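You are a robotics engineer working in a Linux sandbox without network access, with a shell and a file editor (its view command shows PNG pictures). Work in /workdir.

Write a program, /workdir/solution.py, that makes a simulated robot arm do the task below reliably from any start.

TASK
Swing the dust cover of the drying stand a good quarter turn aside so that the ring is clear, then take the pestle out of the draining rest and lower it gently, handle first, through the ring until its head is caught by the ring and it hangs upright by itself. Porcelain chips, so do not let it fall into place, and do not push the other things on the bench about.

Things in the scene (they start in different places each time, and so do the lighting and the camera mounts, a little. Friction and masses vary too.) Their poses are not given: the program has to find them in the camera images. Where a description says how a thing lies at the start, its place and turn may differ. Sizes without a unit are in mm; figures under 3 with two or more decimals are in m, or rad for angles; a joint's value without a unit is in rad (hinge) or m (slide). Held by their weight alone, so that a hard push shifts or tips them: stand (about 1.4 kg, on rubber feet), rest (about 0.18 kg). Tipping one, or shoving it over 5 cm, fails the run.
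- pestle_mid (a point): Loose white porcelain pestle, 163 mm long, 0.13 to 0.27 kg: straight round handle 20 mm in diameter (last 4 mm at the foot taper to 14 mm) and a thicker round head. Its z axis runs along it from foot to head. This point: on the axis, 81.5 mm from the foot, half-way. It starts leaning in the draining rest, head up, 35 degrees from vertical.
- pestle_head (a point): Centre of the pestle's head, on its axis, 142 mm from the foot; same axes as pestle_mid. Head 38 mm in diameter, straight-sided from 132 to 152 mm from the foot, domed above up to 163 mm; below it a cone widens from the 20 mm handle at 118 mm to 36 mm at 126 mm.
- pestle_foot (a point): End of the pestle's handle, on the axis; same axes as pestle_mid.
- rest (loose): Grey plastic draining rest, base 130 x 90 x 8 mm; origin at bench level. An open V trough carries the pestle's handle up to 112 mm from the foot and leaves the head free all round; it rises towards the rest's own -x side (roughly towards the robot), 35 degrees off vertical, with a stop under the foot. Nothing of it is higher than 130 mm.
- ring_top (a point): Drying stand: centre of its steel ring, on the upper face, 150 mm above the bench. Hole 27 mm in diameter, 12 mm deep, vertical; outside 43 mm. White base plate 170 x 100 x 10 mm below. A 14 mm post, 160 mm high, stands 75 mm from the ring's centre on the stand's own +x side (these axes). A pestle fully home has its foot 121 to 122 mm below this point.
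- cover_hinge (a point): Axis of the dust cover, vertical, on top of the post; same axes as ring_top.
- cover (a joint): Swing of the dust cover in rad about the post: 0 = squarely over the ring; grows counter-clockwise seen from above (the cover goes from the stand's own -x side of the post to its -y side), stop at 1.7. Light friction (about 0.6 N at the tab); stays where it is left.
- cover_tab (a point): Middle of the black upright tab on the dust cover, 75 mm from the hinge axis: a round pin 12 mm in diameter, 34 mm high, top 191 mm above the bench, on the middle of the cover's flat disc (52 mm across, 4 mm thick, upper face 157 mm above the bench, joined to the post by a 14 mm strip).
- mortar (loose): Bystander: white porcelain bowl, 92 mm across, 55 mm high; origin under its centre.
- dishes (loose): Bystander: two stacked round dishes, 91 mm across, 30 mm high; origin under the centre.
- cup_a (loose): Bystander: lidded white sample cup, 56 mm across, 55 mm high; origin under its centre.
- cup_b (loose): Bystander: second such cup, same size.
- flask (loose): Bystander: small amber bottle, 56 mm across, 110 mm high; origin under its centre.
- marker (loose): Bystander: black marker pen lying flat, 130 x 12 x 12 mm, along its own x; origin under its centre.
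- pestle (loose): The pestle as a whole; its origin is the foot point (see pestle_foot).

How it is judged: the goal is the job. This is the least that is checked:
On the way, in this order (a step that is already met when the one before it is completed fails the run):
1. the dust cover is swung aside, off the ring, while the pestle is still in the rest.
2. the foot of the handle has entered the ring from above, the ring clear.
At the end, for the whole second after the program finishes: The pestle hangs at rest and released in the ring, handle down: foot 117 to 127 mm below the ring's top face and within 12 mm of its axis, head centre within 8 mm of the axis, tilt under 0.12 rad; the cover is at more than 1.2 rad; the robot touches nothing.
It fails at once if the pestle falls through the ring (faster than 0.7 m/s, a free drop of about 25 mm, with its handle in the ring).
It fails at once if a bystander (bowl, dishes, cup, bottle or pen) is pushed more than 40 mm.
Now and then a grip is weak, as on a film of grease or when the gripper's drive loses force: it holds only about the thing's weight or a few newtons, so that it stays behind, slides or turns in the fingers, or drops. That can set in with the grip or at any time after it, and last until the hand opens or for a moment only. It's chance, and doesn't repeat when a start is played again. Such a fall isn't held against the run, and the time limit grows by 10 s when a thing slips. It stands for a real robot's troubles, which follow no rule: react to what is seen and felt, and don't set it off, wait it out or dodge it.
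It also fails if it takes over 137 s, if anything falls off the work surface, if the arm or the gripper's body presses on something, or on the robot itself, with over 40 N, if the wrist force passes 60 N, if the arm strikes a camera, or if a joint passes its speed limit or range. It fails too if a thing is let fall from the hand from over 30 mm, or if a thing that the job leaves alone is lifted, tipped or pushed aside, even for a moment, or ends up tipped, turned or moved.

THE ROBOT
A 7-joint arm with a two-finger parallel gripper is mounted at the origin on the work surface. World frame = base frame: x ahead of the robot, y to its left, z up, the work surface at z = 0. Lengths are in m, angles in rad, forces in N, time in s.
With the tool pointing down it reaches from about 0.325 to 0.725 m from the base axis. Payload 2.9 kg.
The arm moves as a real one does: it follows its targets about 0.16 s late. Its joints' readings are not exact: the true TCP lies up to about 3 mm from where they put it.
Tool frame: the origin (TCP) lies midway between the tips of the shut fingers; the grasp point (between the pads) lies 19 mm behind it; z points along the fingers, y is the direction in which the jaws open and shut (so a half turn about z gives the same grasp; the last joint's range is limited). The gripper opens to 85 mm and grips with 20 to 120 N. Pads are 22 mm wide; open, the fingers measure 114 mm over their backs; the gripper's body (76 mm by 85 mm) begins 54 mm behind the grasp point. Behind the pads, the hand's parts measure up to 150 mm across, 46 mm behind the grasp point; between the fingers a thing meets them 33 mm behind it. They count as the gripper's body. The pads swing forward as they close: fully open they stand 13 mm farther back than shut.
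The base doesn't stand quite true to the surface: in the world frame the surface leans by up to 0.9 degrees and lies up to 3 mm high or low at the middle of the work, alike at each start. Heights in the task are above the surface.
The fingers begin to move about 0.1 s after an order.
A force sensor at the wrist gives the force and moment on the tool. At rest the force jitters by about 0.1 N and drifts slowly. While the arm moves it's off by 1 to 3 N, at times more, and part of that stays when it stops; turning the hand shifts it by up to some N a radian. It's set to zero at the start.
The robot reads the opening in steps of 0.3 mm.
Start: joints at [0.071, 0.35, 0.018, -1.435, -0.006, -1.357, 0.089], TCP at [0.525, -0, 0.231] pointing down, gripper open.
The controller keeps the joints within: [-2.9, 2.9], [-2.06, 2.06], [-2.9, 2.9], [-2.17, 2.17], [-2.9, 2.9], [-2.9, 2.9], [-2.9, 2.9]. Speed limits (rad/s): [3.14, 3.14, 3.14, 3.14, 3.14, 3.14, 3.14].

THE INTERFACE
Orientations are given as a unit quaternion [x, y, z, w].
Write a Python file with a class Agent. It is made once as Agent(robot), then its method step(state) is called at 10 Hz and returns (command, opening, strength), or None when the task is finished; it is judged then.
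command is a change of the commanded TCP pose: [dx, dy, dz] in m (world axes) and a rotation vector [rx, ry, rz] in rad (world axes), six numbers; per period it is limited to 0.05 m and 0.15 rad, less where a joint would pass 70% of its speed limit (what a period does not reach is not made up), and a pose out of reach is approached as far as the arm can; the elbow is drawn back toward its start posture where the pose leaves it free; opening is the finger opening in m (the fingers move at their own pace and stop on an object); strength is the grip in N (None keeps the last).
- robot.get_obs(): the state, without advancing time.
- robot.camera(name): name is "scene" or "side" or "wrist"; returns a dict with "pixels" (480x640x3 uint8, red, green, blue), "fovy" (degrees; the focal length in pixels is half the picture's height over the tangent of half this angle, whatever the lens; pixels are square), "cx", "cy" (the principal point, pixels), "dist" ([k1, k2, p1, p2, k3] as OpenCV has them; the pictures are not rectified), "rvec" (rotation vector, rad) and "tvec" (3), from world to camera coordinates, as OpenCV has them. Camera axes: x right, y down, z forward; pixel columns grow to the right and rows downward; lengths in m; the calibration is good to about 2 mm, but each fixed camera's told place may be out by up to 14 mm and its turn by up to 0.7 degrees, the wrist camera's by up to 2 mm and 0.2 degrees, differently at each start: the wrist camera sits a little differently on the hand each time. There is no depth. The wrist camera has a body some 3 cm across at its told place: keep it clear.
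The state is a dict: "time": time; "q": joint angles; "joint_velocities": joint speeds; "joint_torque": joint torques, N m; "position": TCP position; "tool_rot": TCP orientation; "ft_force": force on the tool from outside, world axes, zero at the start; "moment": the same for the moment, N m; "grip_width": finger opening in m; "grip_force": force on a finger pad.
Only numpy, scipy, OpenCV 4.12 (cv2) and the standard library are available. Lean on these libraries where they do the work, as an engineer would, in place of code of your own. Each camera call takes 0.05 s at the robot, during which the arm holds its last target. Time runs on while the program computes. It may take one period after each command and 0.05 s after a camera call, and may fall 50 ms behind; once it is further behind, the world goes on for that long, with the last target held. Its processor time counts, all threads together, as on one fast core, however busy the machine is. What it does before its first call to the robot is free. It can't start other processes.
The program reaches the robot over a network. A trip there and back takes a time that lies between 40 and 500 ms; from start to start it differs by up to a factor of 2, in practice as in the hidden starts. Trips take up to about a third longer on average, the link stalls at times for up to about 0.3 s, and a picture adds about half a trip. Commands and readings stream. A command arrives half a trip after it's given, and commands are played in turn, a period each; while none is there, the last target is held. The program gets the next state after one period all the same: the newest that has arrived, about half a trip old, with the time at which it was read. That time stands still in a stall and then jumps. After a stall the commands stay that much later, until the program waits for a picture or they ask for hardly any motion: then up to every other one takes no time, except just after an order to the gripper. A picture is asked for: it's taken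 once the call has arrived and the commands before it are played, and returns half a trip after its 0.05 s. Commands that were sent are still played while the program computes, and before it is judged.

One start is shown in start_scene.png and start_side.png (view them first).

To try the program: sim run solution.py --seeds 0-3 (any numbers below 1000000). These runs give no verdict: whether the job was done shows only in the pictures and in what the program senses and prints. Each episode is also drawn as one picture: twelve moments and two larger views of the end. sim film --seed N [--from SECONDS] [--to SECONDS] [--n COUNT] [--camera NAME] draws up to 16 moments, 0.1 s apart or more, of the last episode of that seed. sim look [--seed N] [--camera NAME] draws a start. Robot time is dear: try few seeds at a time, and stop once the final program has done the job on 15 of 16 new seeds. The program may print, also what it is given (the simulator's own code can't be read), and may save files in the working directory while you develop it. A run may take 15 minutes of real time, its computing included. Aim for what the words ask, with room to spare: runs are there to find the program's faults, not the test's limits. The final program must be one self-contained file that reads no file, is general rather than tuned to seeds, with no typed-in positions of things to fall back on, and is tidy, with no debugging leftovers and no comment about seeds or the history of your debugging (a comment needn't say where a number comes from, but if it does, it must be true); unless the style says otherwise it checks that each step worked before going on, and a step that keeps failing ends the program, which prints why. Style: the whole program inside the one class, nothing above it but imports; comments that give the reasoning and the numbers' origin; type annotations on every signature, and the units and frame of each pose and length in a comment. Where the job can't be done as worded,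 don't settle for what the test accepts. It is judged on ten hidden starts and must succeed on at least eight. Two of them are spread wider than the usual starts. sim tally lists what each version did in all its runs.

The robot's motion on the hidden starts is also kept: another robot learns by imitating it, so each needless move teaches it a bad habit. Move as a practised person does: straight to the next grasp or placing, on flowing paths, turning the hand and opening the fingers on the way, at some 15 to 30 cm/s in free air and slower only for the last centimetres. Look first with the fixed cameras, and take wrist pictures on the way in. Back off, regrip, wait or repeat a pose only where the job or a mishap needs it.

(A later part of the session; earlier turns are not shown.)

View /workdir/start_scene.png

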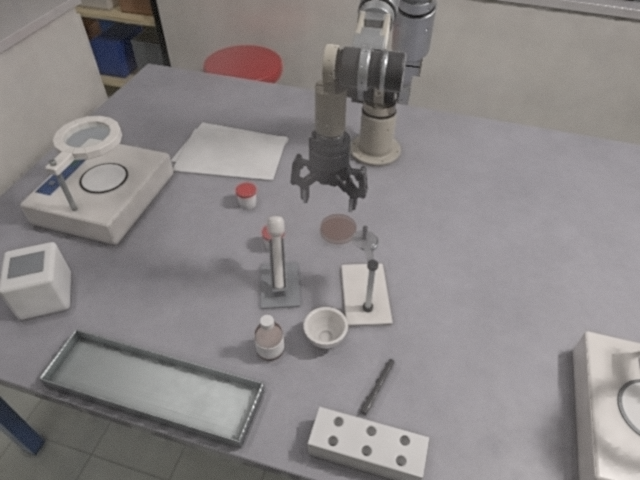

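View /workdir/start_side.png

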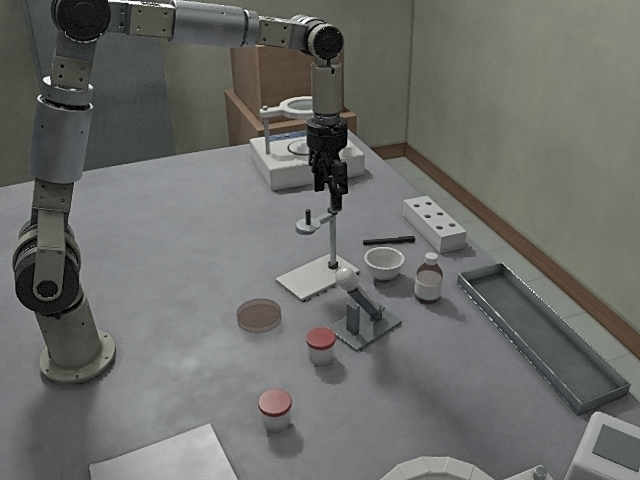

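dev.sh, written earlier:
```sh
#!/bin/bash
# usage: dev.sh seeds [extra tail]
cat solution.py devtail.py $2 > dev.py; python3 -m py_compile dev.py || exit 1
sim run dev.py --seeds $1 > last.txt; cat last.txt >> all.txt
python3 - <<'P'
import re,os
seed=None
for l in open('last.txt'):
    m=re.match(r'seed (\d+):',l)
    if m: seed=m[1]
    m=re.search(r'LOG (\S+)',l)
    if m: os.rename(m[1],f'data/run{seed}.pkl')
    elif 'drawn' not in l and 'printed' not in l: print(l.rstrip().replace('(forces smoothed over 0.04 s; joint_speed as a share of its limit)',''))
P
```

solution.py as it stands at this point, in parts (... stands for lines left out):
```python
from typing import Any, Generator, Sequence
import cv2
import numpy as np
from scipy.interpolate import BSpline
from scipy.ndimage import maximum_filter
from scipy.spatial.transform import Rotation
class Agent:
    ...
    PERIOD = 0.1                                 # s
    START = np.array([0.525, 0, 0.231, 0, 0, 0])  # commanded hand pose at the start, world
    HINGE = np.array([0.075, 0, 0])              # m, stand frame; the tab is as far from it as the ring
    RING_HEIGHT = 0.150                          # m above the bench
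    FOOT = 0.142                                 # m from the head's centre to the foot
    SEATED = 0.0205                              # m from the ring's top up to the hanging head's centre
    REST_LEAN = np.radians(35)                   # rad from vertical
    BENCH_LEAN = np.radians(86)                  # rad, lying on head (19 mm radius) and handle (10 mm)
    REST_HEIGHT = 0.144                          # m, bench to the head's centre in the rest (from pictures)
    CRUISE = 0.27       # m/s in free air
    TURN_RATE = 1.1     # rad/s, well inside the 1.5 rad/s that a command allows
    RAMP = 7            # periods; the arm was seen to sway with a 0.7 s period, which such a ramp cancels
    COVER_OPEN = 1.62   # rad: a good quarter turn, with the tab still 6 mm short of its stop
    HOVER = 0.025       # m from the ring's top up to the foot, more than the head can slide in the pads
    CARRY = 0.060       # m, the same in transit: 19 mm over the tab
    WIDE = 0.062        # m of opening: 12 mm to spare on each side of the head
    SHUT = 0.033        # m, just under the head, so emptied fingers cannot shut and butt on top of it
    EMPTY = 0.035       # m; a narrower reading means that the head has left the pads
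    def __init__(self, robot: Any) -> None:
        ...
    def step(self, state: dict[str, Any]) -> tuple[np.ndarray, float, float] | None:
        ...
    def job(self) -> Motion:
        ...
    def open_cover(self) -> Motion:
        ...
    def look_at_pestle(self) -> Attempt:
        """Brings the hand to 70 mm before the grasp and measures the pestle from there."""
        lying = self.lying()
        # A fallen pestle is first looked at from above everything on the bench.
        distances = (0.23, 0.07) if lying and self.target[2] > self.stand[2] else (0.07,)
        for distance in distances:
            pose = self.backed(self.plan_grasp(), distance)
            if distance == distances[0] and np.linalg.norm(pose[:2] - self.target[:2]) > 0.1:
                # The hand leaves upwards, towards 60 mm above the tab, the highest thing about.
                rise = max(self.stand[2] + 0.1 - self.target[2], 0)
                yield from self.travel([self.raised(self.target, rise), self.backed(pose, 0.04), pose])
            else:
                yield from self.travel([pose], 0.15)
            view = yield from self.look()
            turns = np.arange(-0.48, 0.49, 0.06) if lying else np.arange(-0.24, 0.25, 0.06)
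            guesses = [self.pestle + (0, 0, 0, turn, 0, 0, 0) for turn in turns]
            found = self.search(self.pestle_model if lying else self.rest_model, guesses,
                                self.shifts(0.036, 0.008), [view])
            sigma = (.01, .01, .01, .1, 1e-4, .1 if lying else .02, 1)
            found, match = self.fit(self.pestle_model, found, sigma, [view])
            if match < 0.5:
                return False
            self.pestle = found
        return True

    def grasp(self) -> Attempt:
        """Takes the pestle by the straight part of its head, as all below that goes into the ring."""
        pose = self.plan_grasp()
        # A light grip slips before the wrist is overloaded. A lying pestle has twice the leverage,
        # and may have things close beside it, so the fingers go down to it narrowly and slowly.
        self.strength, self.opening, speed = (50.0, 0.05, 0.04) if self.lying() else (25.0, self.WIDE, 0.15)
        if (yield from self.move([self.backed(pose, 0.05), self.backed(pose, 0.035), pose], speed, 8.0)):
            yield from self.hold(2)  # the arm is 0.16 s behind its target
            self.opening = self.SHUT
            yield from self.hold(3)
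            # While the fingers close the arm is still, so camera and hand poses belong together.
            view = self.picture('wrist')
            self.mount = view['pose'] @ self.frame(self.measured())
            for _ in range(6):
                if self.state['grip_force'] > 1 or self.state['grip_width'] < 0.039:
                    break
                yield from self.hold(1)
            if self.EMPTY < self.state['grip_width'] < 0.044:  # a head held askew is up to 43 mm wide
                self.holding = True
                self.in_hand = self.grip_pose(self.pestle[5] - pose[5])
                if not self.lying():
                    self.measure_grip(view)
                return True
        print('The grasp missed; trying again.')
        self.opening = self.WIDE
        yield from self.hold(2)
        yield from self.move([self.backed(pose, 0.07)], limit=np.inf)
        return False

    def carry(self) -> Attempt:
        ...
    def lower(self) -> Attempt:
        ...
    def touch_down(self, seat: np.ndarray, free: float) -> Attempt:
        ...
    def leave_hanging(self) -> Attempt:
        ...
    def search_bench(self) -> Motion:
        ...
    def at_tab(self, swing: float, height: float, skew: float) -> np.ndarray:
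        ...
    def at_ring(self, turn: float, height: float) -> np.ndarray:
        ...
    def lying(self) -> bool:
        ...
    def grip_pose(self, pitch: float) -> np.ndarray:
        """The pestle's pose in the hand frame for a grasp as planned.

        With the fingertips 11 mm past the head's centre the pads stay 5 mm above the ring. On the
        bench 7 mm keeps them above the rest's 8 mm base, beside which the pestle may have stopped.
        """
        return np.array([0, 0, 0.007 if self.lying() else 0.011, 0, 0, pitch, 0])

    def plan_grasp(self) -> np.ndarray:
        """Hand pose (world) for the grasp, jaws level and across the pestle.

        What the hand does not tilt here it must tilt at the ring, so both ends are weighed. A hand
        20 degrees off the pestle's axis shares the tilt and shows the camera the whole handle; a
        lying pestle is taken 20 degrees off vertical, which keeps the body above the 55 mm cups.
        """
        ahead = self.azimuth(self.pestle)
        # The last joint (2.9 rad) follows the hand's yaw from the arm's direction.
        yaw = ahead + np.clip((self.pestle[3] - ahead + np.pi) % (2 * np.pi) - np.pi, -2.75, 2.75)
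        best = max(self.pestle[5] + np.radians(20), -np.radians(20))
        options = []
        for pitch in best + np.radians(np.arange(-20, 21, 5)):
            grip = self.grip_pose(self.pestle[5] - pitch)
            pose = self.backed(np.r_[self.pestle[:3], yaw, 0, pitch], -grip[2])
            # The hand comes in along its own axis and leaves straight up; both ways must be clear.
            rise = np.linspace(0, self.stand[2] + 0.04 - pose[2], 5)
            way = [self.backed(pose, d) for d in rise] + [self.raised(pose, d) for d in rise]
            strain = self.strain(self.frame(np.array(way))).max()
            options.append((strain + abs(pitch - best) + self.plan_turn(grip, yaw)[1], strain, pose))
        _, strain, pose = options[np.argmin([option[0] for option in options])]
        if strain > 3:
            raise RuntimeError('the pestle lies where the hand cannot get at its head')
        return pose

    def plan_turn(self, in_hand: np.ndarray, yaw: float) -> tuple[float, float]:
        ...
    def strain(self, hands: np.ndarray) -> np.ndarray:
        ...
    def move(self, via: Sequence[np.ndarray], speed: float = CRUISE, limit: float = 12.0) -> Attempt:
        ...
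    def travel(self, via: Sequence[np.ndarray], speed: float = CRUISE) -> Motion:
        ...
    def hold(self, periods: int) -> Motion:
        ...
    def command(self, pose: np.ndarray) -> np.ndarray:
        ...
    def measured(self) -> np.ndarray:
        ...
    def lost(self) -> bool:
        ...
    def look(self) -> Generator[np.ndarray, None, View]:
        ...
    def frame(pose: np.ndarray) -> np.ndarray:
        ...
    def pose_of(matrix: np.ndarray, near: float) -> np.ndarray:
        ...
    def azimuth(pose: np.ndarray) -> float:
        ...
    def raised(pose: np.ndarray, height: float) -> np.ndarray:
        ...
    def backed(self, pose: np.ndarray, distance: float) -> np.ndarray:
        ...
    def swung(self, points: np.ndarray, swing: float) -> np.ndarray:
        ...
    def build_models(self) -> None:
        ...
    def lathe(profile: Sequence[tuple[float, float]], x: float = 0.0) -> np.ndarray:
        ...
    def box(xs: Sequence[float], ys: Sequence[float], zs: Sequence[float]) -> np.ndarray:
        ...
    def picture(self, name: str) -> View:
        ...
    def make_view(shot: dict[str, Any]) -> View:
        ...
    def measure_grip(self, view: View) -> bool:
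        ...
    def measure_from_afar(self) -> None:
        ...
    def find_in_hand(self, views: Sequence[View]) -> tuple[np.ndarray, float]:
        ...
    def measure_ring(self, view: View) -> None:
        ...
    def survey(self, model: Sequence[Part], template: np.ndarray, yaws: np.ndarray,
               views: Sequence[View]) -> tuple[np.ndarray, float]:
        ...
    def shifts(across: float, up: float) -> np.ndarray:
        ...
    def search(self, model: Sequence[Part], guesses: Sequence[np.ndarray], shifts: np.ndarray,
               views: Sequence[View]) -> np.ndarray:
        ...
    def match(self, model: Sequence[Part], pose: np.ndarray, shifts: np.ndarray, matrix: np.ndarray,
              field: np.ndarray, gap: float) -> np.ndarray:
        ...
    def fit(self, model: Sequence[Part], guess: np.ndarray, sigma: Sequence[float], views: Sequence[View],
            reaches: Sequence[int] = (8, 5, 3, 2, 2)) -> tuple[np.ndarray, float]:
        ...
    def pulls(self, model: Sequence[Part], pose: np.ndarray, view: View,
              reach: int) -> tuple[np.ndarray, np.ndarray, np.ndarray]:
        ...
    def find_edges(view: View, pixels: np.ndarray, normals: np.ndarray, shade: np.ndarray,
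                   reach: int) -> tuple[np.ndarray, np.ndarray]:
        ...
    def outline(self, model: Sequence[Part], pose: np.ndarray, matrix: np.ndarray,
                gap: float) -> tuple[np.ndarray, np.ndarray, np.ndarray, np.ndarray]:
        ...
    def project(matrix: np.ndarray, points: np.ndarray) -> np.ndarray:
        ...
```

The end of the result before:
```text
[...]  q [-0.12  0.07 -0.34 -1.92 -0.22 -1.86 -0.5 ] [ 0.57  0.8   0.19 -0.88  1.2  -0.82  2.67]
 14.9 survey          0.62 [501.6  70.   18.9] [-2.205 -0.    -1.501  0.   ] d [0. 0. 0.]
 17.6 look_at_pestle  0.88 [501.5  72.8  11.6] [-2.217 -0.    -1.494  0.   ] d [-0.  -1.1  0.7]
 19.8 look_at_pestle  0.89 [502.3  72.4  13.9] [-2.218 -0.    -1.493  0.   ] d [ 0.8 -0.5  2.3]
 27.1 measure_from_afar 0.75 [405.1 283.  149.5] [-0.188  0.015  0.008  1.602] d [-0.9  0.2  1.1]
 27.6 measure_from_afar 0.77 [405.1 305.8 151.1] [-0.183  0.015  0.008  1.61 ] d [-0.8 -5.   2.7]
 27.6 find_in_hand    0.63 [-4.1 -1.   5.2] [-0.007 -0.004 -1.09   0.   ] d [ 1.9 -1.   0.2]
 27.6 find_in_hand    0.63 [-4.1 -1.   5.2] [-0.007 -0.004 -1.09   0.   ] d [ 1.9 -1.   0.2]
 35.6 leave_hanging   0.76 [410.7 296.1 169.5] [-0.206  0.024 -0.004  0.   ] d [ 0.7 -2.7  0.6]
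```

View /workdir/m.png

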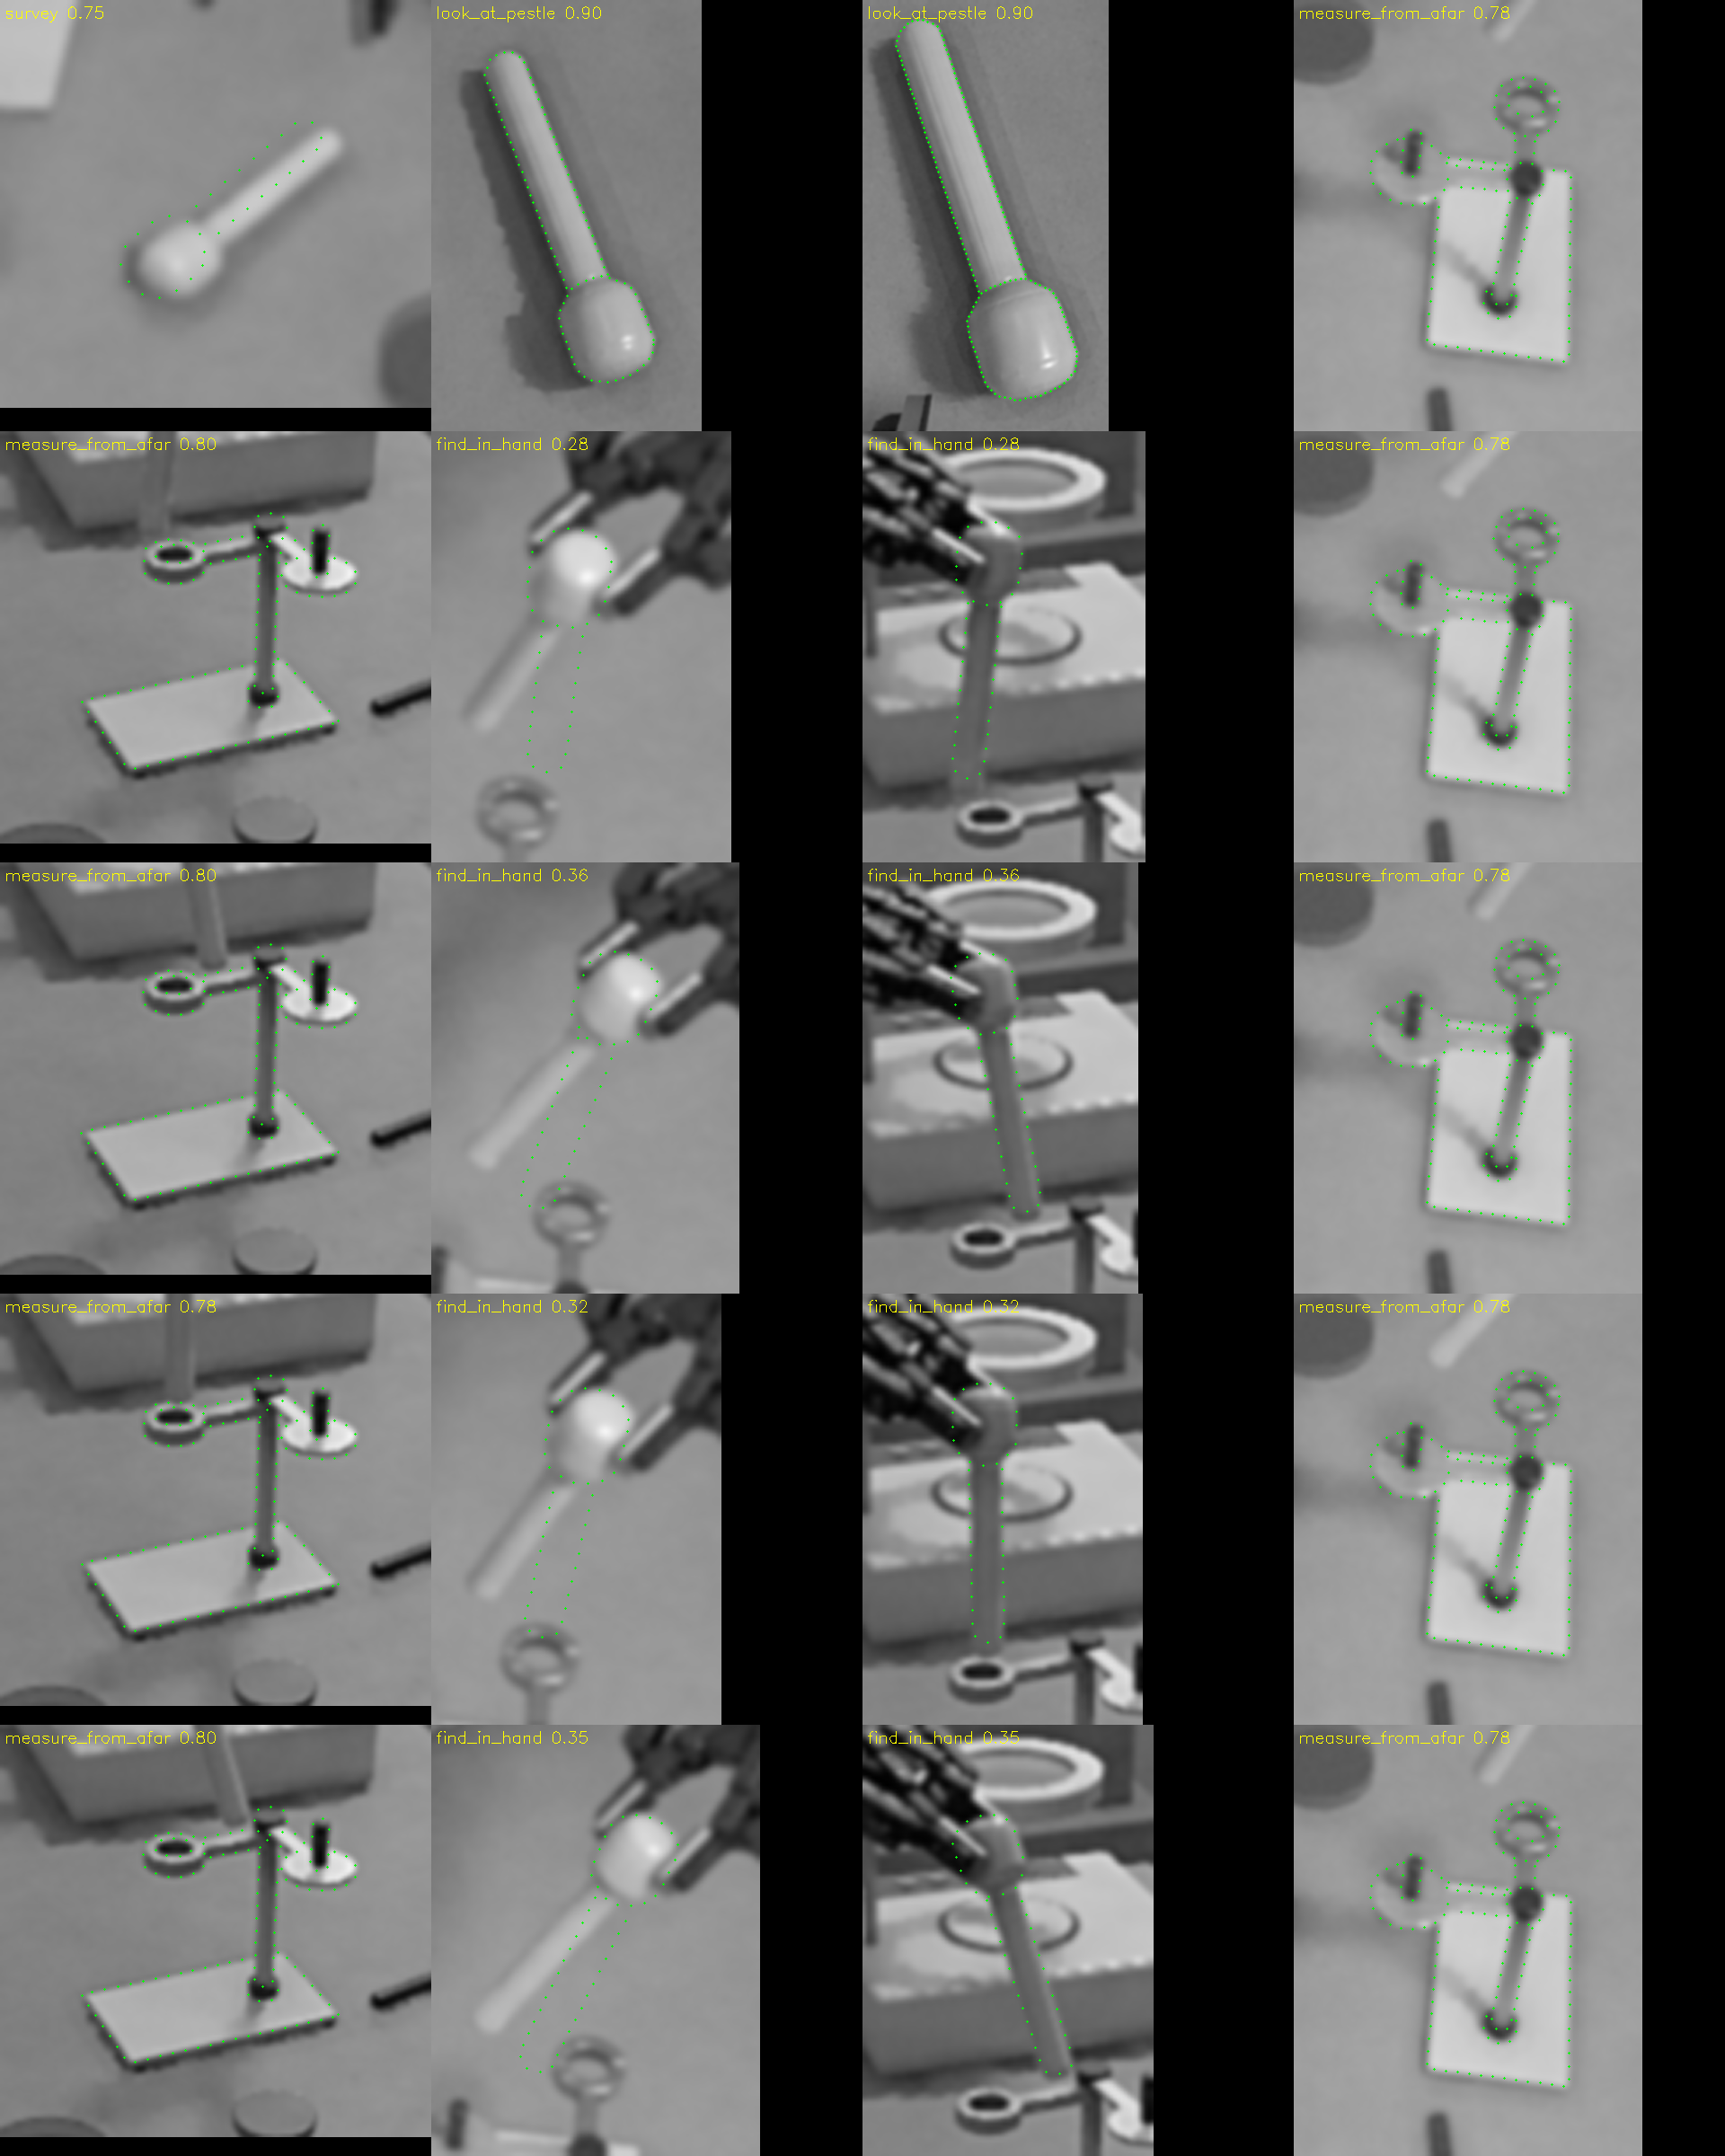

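```bash
cd /workdir; cat > ed.py <<'E'
class Ed:
    def __init__(s): s.s=open('/workdir/solution.py').read()
    def rep(s,a,b,n=1):
        assert s.s.count(a)==n,(s.s.count(a),a); s.s=s.s.replace(a,b)
    def between(s,a,b,new):
        i=s.s.index(a);j=s.s.index(b,i);s.s=s.s[:i]+new+s.s[j:]
    def save(s): open('/workdir/solution.py','w').write(s.s)
E
python3 - <<'E'
from ed import Ed
e=Ed()
e.between("        ahead = self.azimuth(self.pestle)\n","        if strain > 3",'''        ahead = self.azimuth(self.pestle)
        best = max(self.pestle[5] + np.radians(20), -np.radians(20))
        options = []
        # The last joint (2.9 rad) follows the hand's yaw from the arm's direction, so a fallen
        # pestle may have to be taken with the hand half a turn round, which sees less of it.
        for half_turns in (0, 1) if self.lying() else (0,):
            wanted = (self.pestle[3] + half_turns * np.pi - ahead + np.pi) % (2 * np.pi) - np.pi
            yaw, sign = ahead + np.clip(wanted, -2.7, 2.7), (-1) ** half_turns
            toll = 0.5 * half_turns + 0.3 * abs(yaw - self.target[3]) + 10 * max(abs(wanted) - 2.7, 0)
            for pitch in best + np.radians(np.arange(-20, 21, 5)):
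                grip = self.grip_pose(sign * (self.pestle[5] - pitch))
                pose = self.backed(np.r_[self.pestle[:3], yaw, 0, sign * pitch], -grip[2])
                # The hand comes in along its own axis and leaves straight up; both ways must be clear.
                rise = np.linspace(0, self.stand[2] + 0.04 - pose[2], 5)
                way = [self.backed(pose, d) for d in rise] + [self.raised(pose, d) for d in rise]
                strain = self.strain(self.frame(np.array(way))).max()
                options.append((toll + strain + abs(pitch - best) + self.plan_turn(grip, yaw)[1], strain, pose, grip))
        _, strain, pose, grip = options[np.argmin([option[0] for option in options])]
''')
e.rep("cannot get at its head')\n        return pose\n","cannot get at its head')\n        return pose, grip\n")
e.rep('''def plan_grasp(self) -> np.ndarray:
        """Hand pose (world) for the grasp, jaws level and across the pestle.''','''def plan_grasp(self) -> tuple[np.ndarray, np.ndarray]:
        """Hand pose (world) for the grasp, jaws level and across the pestle, and the pestle's in that hand.''')
e.rep("self.backed(self.plan_grasp(), distance)","self.backed(self.plan_grasp()[0], distance)")
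e.rep("        pose = self.plan_grasp()\n","        pose, self.in_hand = self.plan_grasp()\n")
e.rep("                self.in_hand = self.grip_pose(self.pestle[5] - pose[5])\n","")
e.rep("""                if self.state['grip_force'] > 1 or self.state['grip_width'] < 0.039:""","""                if self.state['grip_width'] < 0.040:""")
e.rep("< 0.044:  # a head held askew is up to 43 mm wide","< 0.040:")
e.save()
E
sed 's/0.044/OPEN/' inj.py > inj0.py
(cat inj0.py; echo "PHASE='carry';AT=8;DUR=3;OPEN=0.0368") > injC.py
(cat inj0.py; echo "PHASE='lower/move';AT=13;DUR=2;OPEN=0.044") > injD.py
./dev.sh 3 injB.py; python3 show.py phases 3; python3 show.py fits 3 0 7; ./dev.sh 6-7 injC.py;  python3 show.py trace 6 11.5 14; python3 show.py fits 6 0 5; python3 show.py fits 7 0 5; ./dev.sh 8 injD.py; python3 show.py trace 8 15.8 20
```

```text
seed 3: ran (38.03 s, 0.68 s of it while the program computed)
  peaks : {'wrist_N': 9.18, 'joint_speed': 0.58}
    The pestle slipped out of the fingers.
    Looking for the pestle on the bench.
    Done: the pestle hangs in the ring.
1 run
open_cover/travel/move 0.0(14,1N) open_cover/move 2.6(19,3N) open_cover/hold 5.0(2,2N) look_at_pestle/travel/move 5.2(27,2N) grasp/move 8.5(12,1N) grasp/hold 10.3(5,1N) carry/move 10.8(24,9N) search_bench/hold 13.7(8,1N) look_at_pestle/travel/move 14.5(32,2N) grasp/move 19.4(23,1N) grasp/hold 22.2(5,1N) carry/move 22.7(34,6N) lower/move 26.6(51,3N) lower/touch_down 33.2(16,3N) lower/touch_down/hold 34.9(2,4N) leave_hanging/hold 35.1(1,6N) leave_hanging/move 35.1(9,7N)  36.0(1,0N)  
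 q [-0.61 -0.15 -0.18 -2.14 -1.59 -1.78 -0.92] [ 1.04  0.62  0.52 -1.1   0.24 -0.93  2.59]
 15.5 survey          0.71 [ 354.3 -137.3   19. ] [ 2.768 -0.    -1.501  0.   ] d [0. 0. 0.]
 17.6 look_at_pestle  0.86 [ 345.9 -126.8   11.6] [ 2.712 -0.    -1.511  0.   ] d [-0.4 -1.5  0.6]
 19.9 look_at_pestle  0.86 [ 346.8 -128.9   13.7] [ 2.71  -0.    -1.508  0.   ] d [ 5.  -2.1 10.2]
 27.6 measure_from_afar 0.76 [538.  207.7 148.4] [0.076 0.014 0.002 1.589] d [ 1.2 -3.  -0.6]
 28.1 measure_from_afar 0.80 [534.3 194.7 147.5] [0.071 0.013 0.002 1.59 ] d [ 1.5  4.1 -1.4]
 28.1 find_in_hand    0.55 [0.2 2.  8.4] [-0.003  0.002  1.161  0.   ] d [-3.8  2.  -0.6]
 28.1 find_in_hand    0.55 [0.2 2.  8.4] [-0.003  0.002  1.161  0.   ] d [-3.8  2.  -0.6]
 36.6 leave_hanging   0.65 [533.3 206.1 167.7] [0.061 0.021 0.013 0.   ] d [ 0.5 -0.5  1.2]
seed 6: ran (22.58 s, 0.56 s of it while the program computed)
  peaks : {'wrist_N': 13.81, 'joint_speed': 0.41}
    Done: the pestle hangs in the ring.
seed 7: ran (22.99 s, 0.51 s of it while the program computed)
  peaks : {'wrist_N': 8.25, 'joint_speed': 0.35}
    Done: the pestle hangs in the ring.
2 run
12.07 carry/move                   [451.7 317.1 142.8] [-0.03  0.   -0.26] [ -0.7  -0.6 -11. ] [-0.7 -0.5 -1.2] 37.1 26 
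12.17 carry/move                   [451.6 316.6 153.2] [-0.03  0.   -0.26] [ -0.5   0.1 -21.3] [-0.2 -0.3 -2. ] 37.1 26 
12.22 carry/move                   [451.4 315.2 166.9] [-0.03  0.   -0.26] [ -0.2   1.5 -35. ] [-0.2 -0.4 -2.2] 37.1 26 
12.34 carry/move                   [451.1 312.3 184. ] [-0.03  0.   -0.25] [  0.4   4.6 -51.8] [-0.1 -0.6 -2.2] 37.1 26 
12.43 carry/move                   [450.3 307.  204.1] [-0.03  0.   -0.25] [  1.5  10.5 -71.2] [-0.2 -0.4 -2.2] 37.1 26 
12.57 carry/move                   [449.1 298.  226.5] [-0.03  0.   -0.24] [  2.8  19.9 -92.6] [ 0.1 -0.3 -2.2] 37.1 26 
12.68 carry/move                   [447.5 285.8 247.4] [-0.03  0.   -0.22] [   3.9   31.3 -112.1] [-0.3 -0.4 -3.3] 37.1 26 
12.77 carry/move                   [445.4 270.6 266.1] [-0.03  0.   -0.2 ] [   5.9   46.2 -125.4] [-0.1 -0.7 -2.9] 37.1 26 
12.84 carry/move                   [443.  252.7 282.3] [-0.03  0.   -0.18] [   8.5   63.8 -133.8] [-0.8 -0.  -3.1] 37.1 26 
12.93 carry/move                   [440.2 232.8 295.7] [-0.03  0.   -0.16] [  11.3   82.9 -135.4] [ 0.1 -0.1 -2.3] 37.1 26 
13.08 carry/move                   [437.3 211.3 306.6] [-0.03  0.   -0.14] [  12.9  101.6 -121.9] [ 0.8 -0.2 -3. ] 37.1 26 
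13.17 carry/move                   [434.3 188.9 315.2] [-0.03  0.   -0.11] [  15.3  119.8 -114.2] [ 0.7  0.8 -2.9] 37.1 26 
13.28 carry/move                   [431.1 165.8 321.8] [-0.03  0.   -0.08] [ 17.3 133.  -96.3] [ 0.  -0.8 -2.7] 37.1 26 
13.38 carry/move                   [427.9 142.2 326.7] [-0.03  0.   -0.06] [ 19.2 145.6 -82.4] [-0.2 -0.1 -2.4] 37.1 26 
13.47 carry/move                   [424.7 118.4 330.1] [-0.03  0.   -0.03] [ 20.6 154.5 -67.1] [-1.1  0.1 -2.3] 37.1 26 
13.57 carry/move                   [421.4  94.5 332.2] [-0.03  0.   -0.  ] [ 21.6 160.9 -52.9] [-0.3  0.  -2.5] 37.1 26 
13.68 carry/move                   [418.2  70.5 333.3] [-0.03  0.    0.03] [ 22.2 163.5 -39.1] [-0.3 -0.5 -2.2] 37.1 26 
13.78 carry/move                   [414.9  46.5 333.5] [-0.03  0.    0.05] [ 22.9 168.1 -29. ] [-0.6 -0.  -1.1] 37.1 26 
13.85 carry/move                   [411.7  22.5 333.4] [-0.03  0.    0.08] [ 24.  175.5 -21.9] [ 0.7 -0.5 -1.7] 37.1 26 
13.97 carry/move                   [408.4  -1.5 333.1] [-0.03  0.    0.11] [ 23.5 170.9 -12.5] [-0.6  0.3 -3.1] 37.1 26 
 11.9 measure_grip    0.73 [ 2.7 -0.2 14.9] [ 0.004 -0.001 -0.348  0.   ] d [ 2.7 -0.2  3.9]
 11.9 find_in_hand    0.75 [ 2.6 -0.3 14.7] [ 0.006 -0.    -0.349  0.   ] d [ 0.6 -0.3  1.7]
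 16.0 measure_grip    0.68 [ 2.8 -0.1 15.2] [ 0.007 -0.001 -0.342  0.   ] d [0.1 0.1 0.3]
 16.0 find_in_hand    0.68 [ 2.7 -0.2 15.1] [ 0.005  0.001 -0.343  0.   ] d [ 0.7 -0.2  0.1]
 16.0 measure_ring    0.51 [ 387.7 -208.   143. ] [-0.123  0.017  0.002  1.633] d [-0.   0.1 -1.7]
 21.1 leave_hanging   0.62 [ 384.9 -209.   161.9] [-0.123  0.009 -0.007  0.   ] d [ 1.2 -1.   1.4]
 12.2 measure_grip    0.79 [-1.4  0.5  9.9] [-0.001  0.001 -0.09   0.   ] d [-1.4  0.5 -1.1]
 12.2 find_in_hand    0.78 [-1.7  0.3  9.3] [ 0.001  0.003 -0.092  0.   ] d [2.3 0.3 4.3]
 16.1 measure_grip    0.72 [-0.8  0.8 11.2] [-0.001  0.003 -0.089  0.   ] d [0.5 0.3 1.3]
 16.1 find_in_hand    0.64 [-1.4  0.5  9.1] [ 0.001  0.004 -0.091  0.   ] d [2.6 0.5 6.1]
 16.1 measure_ring    0.74 [510.1 338.8 148.2] [-0.255  0.015  0.008  1.617] d [-1.6  0.2 -1.1]
 21.5 leave_hanging   0.71 [510.5 337.9 168.2] [-0.255  0.007  0.007  0.   ] d [ 0.3 -0.9 -0.4]
seed 8: ran (21.66 s, 0.5 s of it while the program computed)
  peaks : {'wrist_N': 4.9, 'joint_speed': 0.63}
    The pestle slipped out of the fingers.
    Done: the pestle hangs in the ring.
1 run
16.30 lower/move                   [ 445.8 -177.   297.2] [-0.26  0.01  0.35] [ 0.2 -0.   2. ] [ 0.1  0.1 -2.5] 37.1 26 
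16.40 lower/move                   [ 445.7 -177.1  295.5] [-0.26  0.01  0.35] [0.2 0.  3.8] [ 0.2 -0.  -2.5] 37.1 26 
16.46 lower/move                   [ 445.6 -177.3  293.1] [-0.26  0.    0.35] [0.3 0.2 6.1] [ 0.2  0.2 -2.5] 37.1 26 
16.61 lower/move                   [ 445.5 -177.4  290.2] [-0.26  0.    0.35] [0.4 0.3 9. ] [ 0.4  0.4 -2.1] 37.1 26 
16.70 lower/move                   [ 445.4 -177.5  287.2] [-0.26 -0.    0.35] [ 0.  -0.4 11.3] [ 0.2 -0.2 -2.3] 37.1 26 
16.80 lower/move                   [ 445.4 -177.6  284.3] [-0.26 -0.    0.35] [ 0.3 -0.1 12.8] [ 0.   0.2 -2.1] 37.1 26 
16.89 lower/move                   [ 445.4 -177.6  282. ] [-0.26 -0.    0.35] [ 0.4  0.1 13.3] [ 0.1  0.3 -2.2] 37.1 26 
17.00 lower/move                   [ 445.4 -177.6  280.2] [-0.26 -0.    0.35] [ 0.5  0.1 12.3] [-0.  -0.1 -2. ] 37.1 26 
17.12 lower/move                   [ 445.4 -177.6  279. ] [-0.26 -0.    0.35] [ 0.4  0.2 10.8] [ 0.2  0.5 -2.1] 37.1 26 
17.21 lower/move                   [ 445.4 -177.6  278.4] [-0.26 -0.    0.35] [0.3 0.1 9.8] [-0.2  0.3 -2.1] 37.1 26 
17.27 lower/move                   [ 445.4 -177.6  278.3] [-0.26 -0.    0.35] [0.2 0.1 8.7] [ 0.1  0.1 -2. ] 37.1 26 
17.40 lower/move                   [ 445.4 -177.6  278.1] [-0.26 -0.    0.35] [0.1 0.  5.9] [ 0.4  0.4 -2.5] 37.1 26 
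17.51 lower/move                   [ 445.4 -177.6  277.8] [-0.26 -0.    0.35] [ 0.  -0.   4.1] [ 0.  -0.1 -2.3] 37.1 26 
17.60 lower/move                   [ 445.4 -177.6  277.3] [-0.26 -0.    0.35] [-0.  -0.   3.1] [-0.2  0.  -2.4] 37.1 26 
17.60 lower/move                   [ 445.4 -177.6  276.8] [-0.26 -0.    0.35] [-0.  -0.   3.7] [-0.2  0.  -2.4] 37.1 26 
17.81 lower/move                   [ 445.4 -177.6  276.1] [-0.26 -0.    0.35] [-0.  -0.   2.8] [-0.2  0.1 -2.6] 37.1 26 
17.90 lower/move                   [ 445.4 -177.6  275.4] [-0.26 -0.    0.35] [-0.1 -0.2  3.6] [-0.1 -0.1  0. ] 43.7 0 
18.02 lower/move                   [ 445.4 -177.6  274.6] [-0.26 -0.    0.35] [-0.  -0.2  4.3] [0.1 0.  0. ] 44.0 0 
18.12 lower/move                   [ 445.4 -177.6  273.9] [-0.26 -0.    0.35] [-0.  -0.1  4.6] [ 0.1 -0.1  0.1] 42.5 0 
18.22 lower/move                   [ 445.4 -177.6  273.3] [-0.26 -0.    0.35] [-0.  -0.1  4.6] [ 0.2 -0.   0. ] 33.0 0 
18.31 lower/move                   [ 445.4 -177.6  273. ] [-0.26 -0.    0.35] [-0.  -0.1  4.4] [ 0.2 -0.1  0. ] 33.0 0 
18.42 lower/move                   [ 445.4 -177.6  272.9] [-0.26 -0.    0.35] [-0.  -0.1  3.7] [ 0.3 -0.   0. ] 33.0 0 
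18.51 leave_hanging/hold           [ 445.4 -177.6  272.9] [-0.26 -0.    0.35] [-0.  -0.   3.1] [ 0.1 -0.   0.1] 33.0 0 
18.61 leave_hanging/move           [ 446.1 -177.8  274.9] [-0.26 -0.    0.35] [-0.7  0.1  0.3] [0.3 0.1 0.2] 33.0 0 
18.69 leave_hanging/move           [ 447.5 -178.1  278.9] [-0.26 -0.    0.35] [-2.2  0.5 -4.3] [ 0.3 -0.  -0.1] 33.0 0 
18.82 leave_hanging/move           [ 449.7 -178.7  285. ] [-0.26 -0.    0.35] [ -4.3   1.1 -11.1] [0.2 0.1 0.1] 33.0 0 
18.92 leave_hanging/move           [ 452.5 -179.4  293. ] [-0.26 -0.    0.35] [ -7.2   1.8 -19.5] [ 0.   0.1 -0. ] 33.0 0 
19.02 leave_hanging/move           [ 455.4 -180.1  301.1] [-0.26 -0.    0.35] [-10.    2.6 -27.8] [-0.   0.   0.1] 34.5 0 
19.10 leave_hanging/move           [ 458.2 -180.9  309.1] [-0.26 -0.    0.35] [-12.8   3.3 -35.8] [-0.2  0.1  0.3] 46.3 0 
19.18 leave_hanging/move           [ 461.1 -181.6  317.2] [-0.26 -0.    0.35] [-15.4   3.9 -43.9] [-0.1  0.1  0.1] 57.3 0 
19.32 leave_hanging/move           [ 463.2 -182.2  323.2] [-0.26 -0.    0.35] [-17.    4.4 -45.2] [0.4 0.  0. ] 62.1 0 
19.42 leave_hanging/move           [ 464.6 -182.5  327.2] [-0.26 -0.    0.35] [-16.3   4.2 -41.7] [-0.2  0.4  0.5] 62.1 0 
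19.52 leave_hanging/move           [ 465.4 -182.7  329.2] [-0.26 -0.    0.35] [-14.2   3.6 -36. ] [0.6 0.3 0.1] 62.1 0 
19.60                              [ 465.4 -182.7  329.2] [-0.26 -0.    0.35] [-11.7   3.1 -30.2] [-0.3  1.  -0.1] 62.1 0
```

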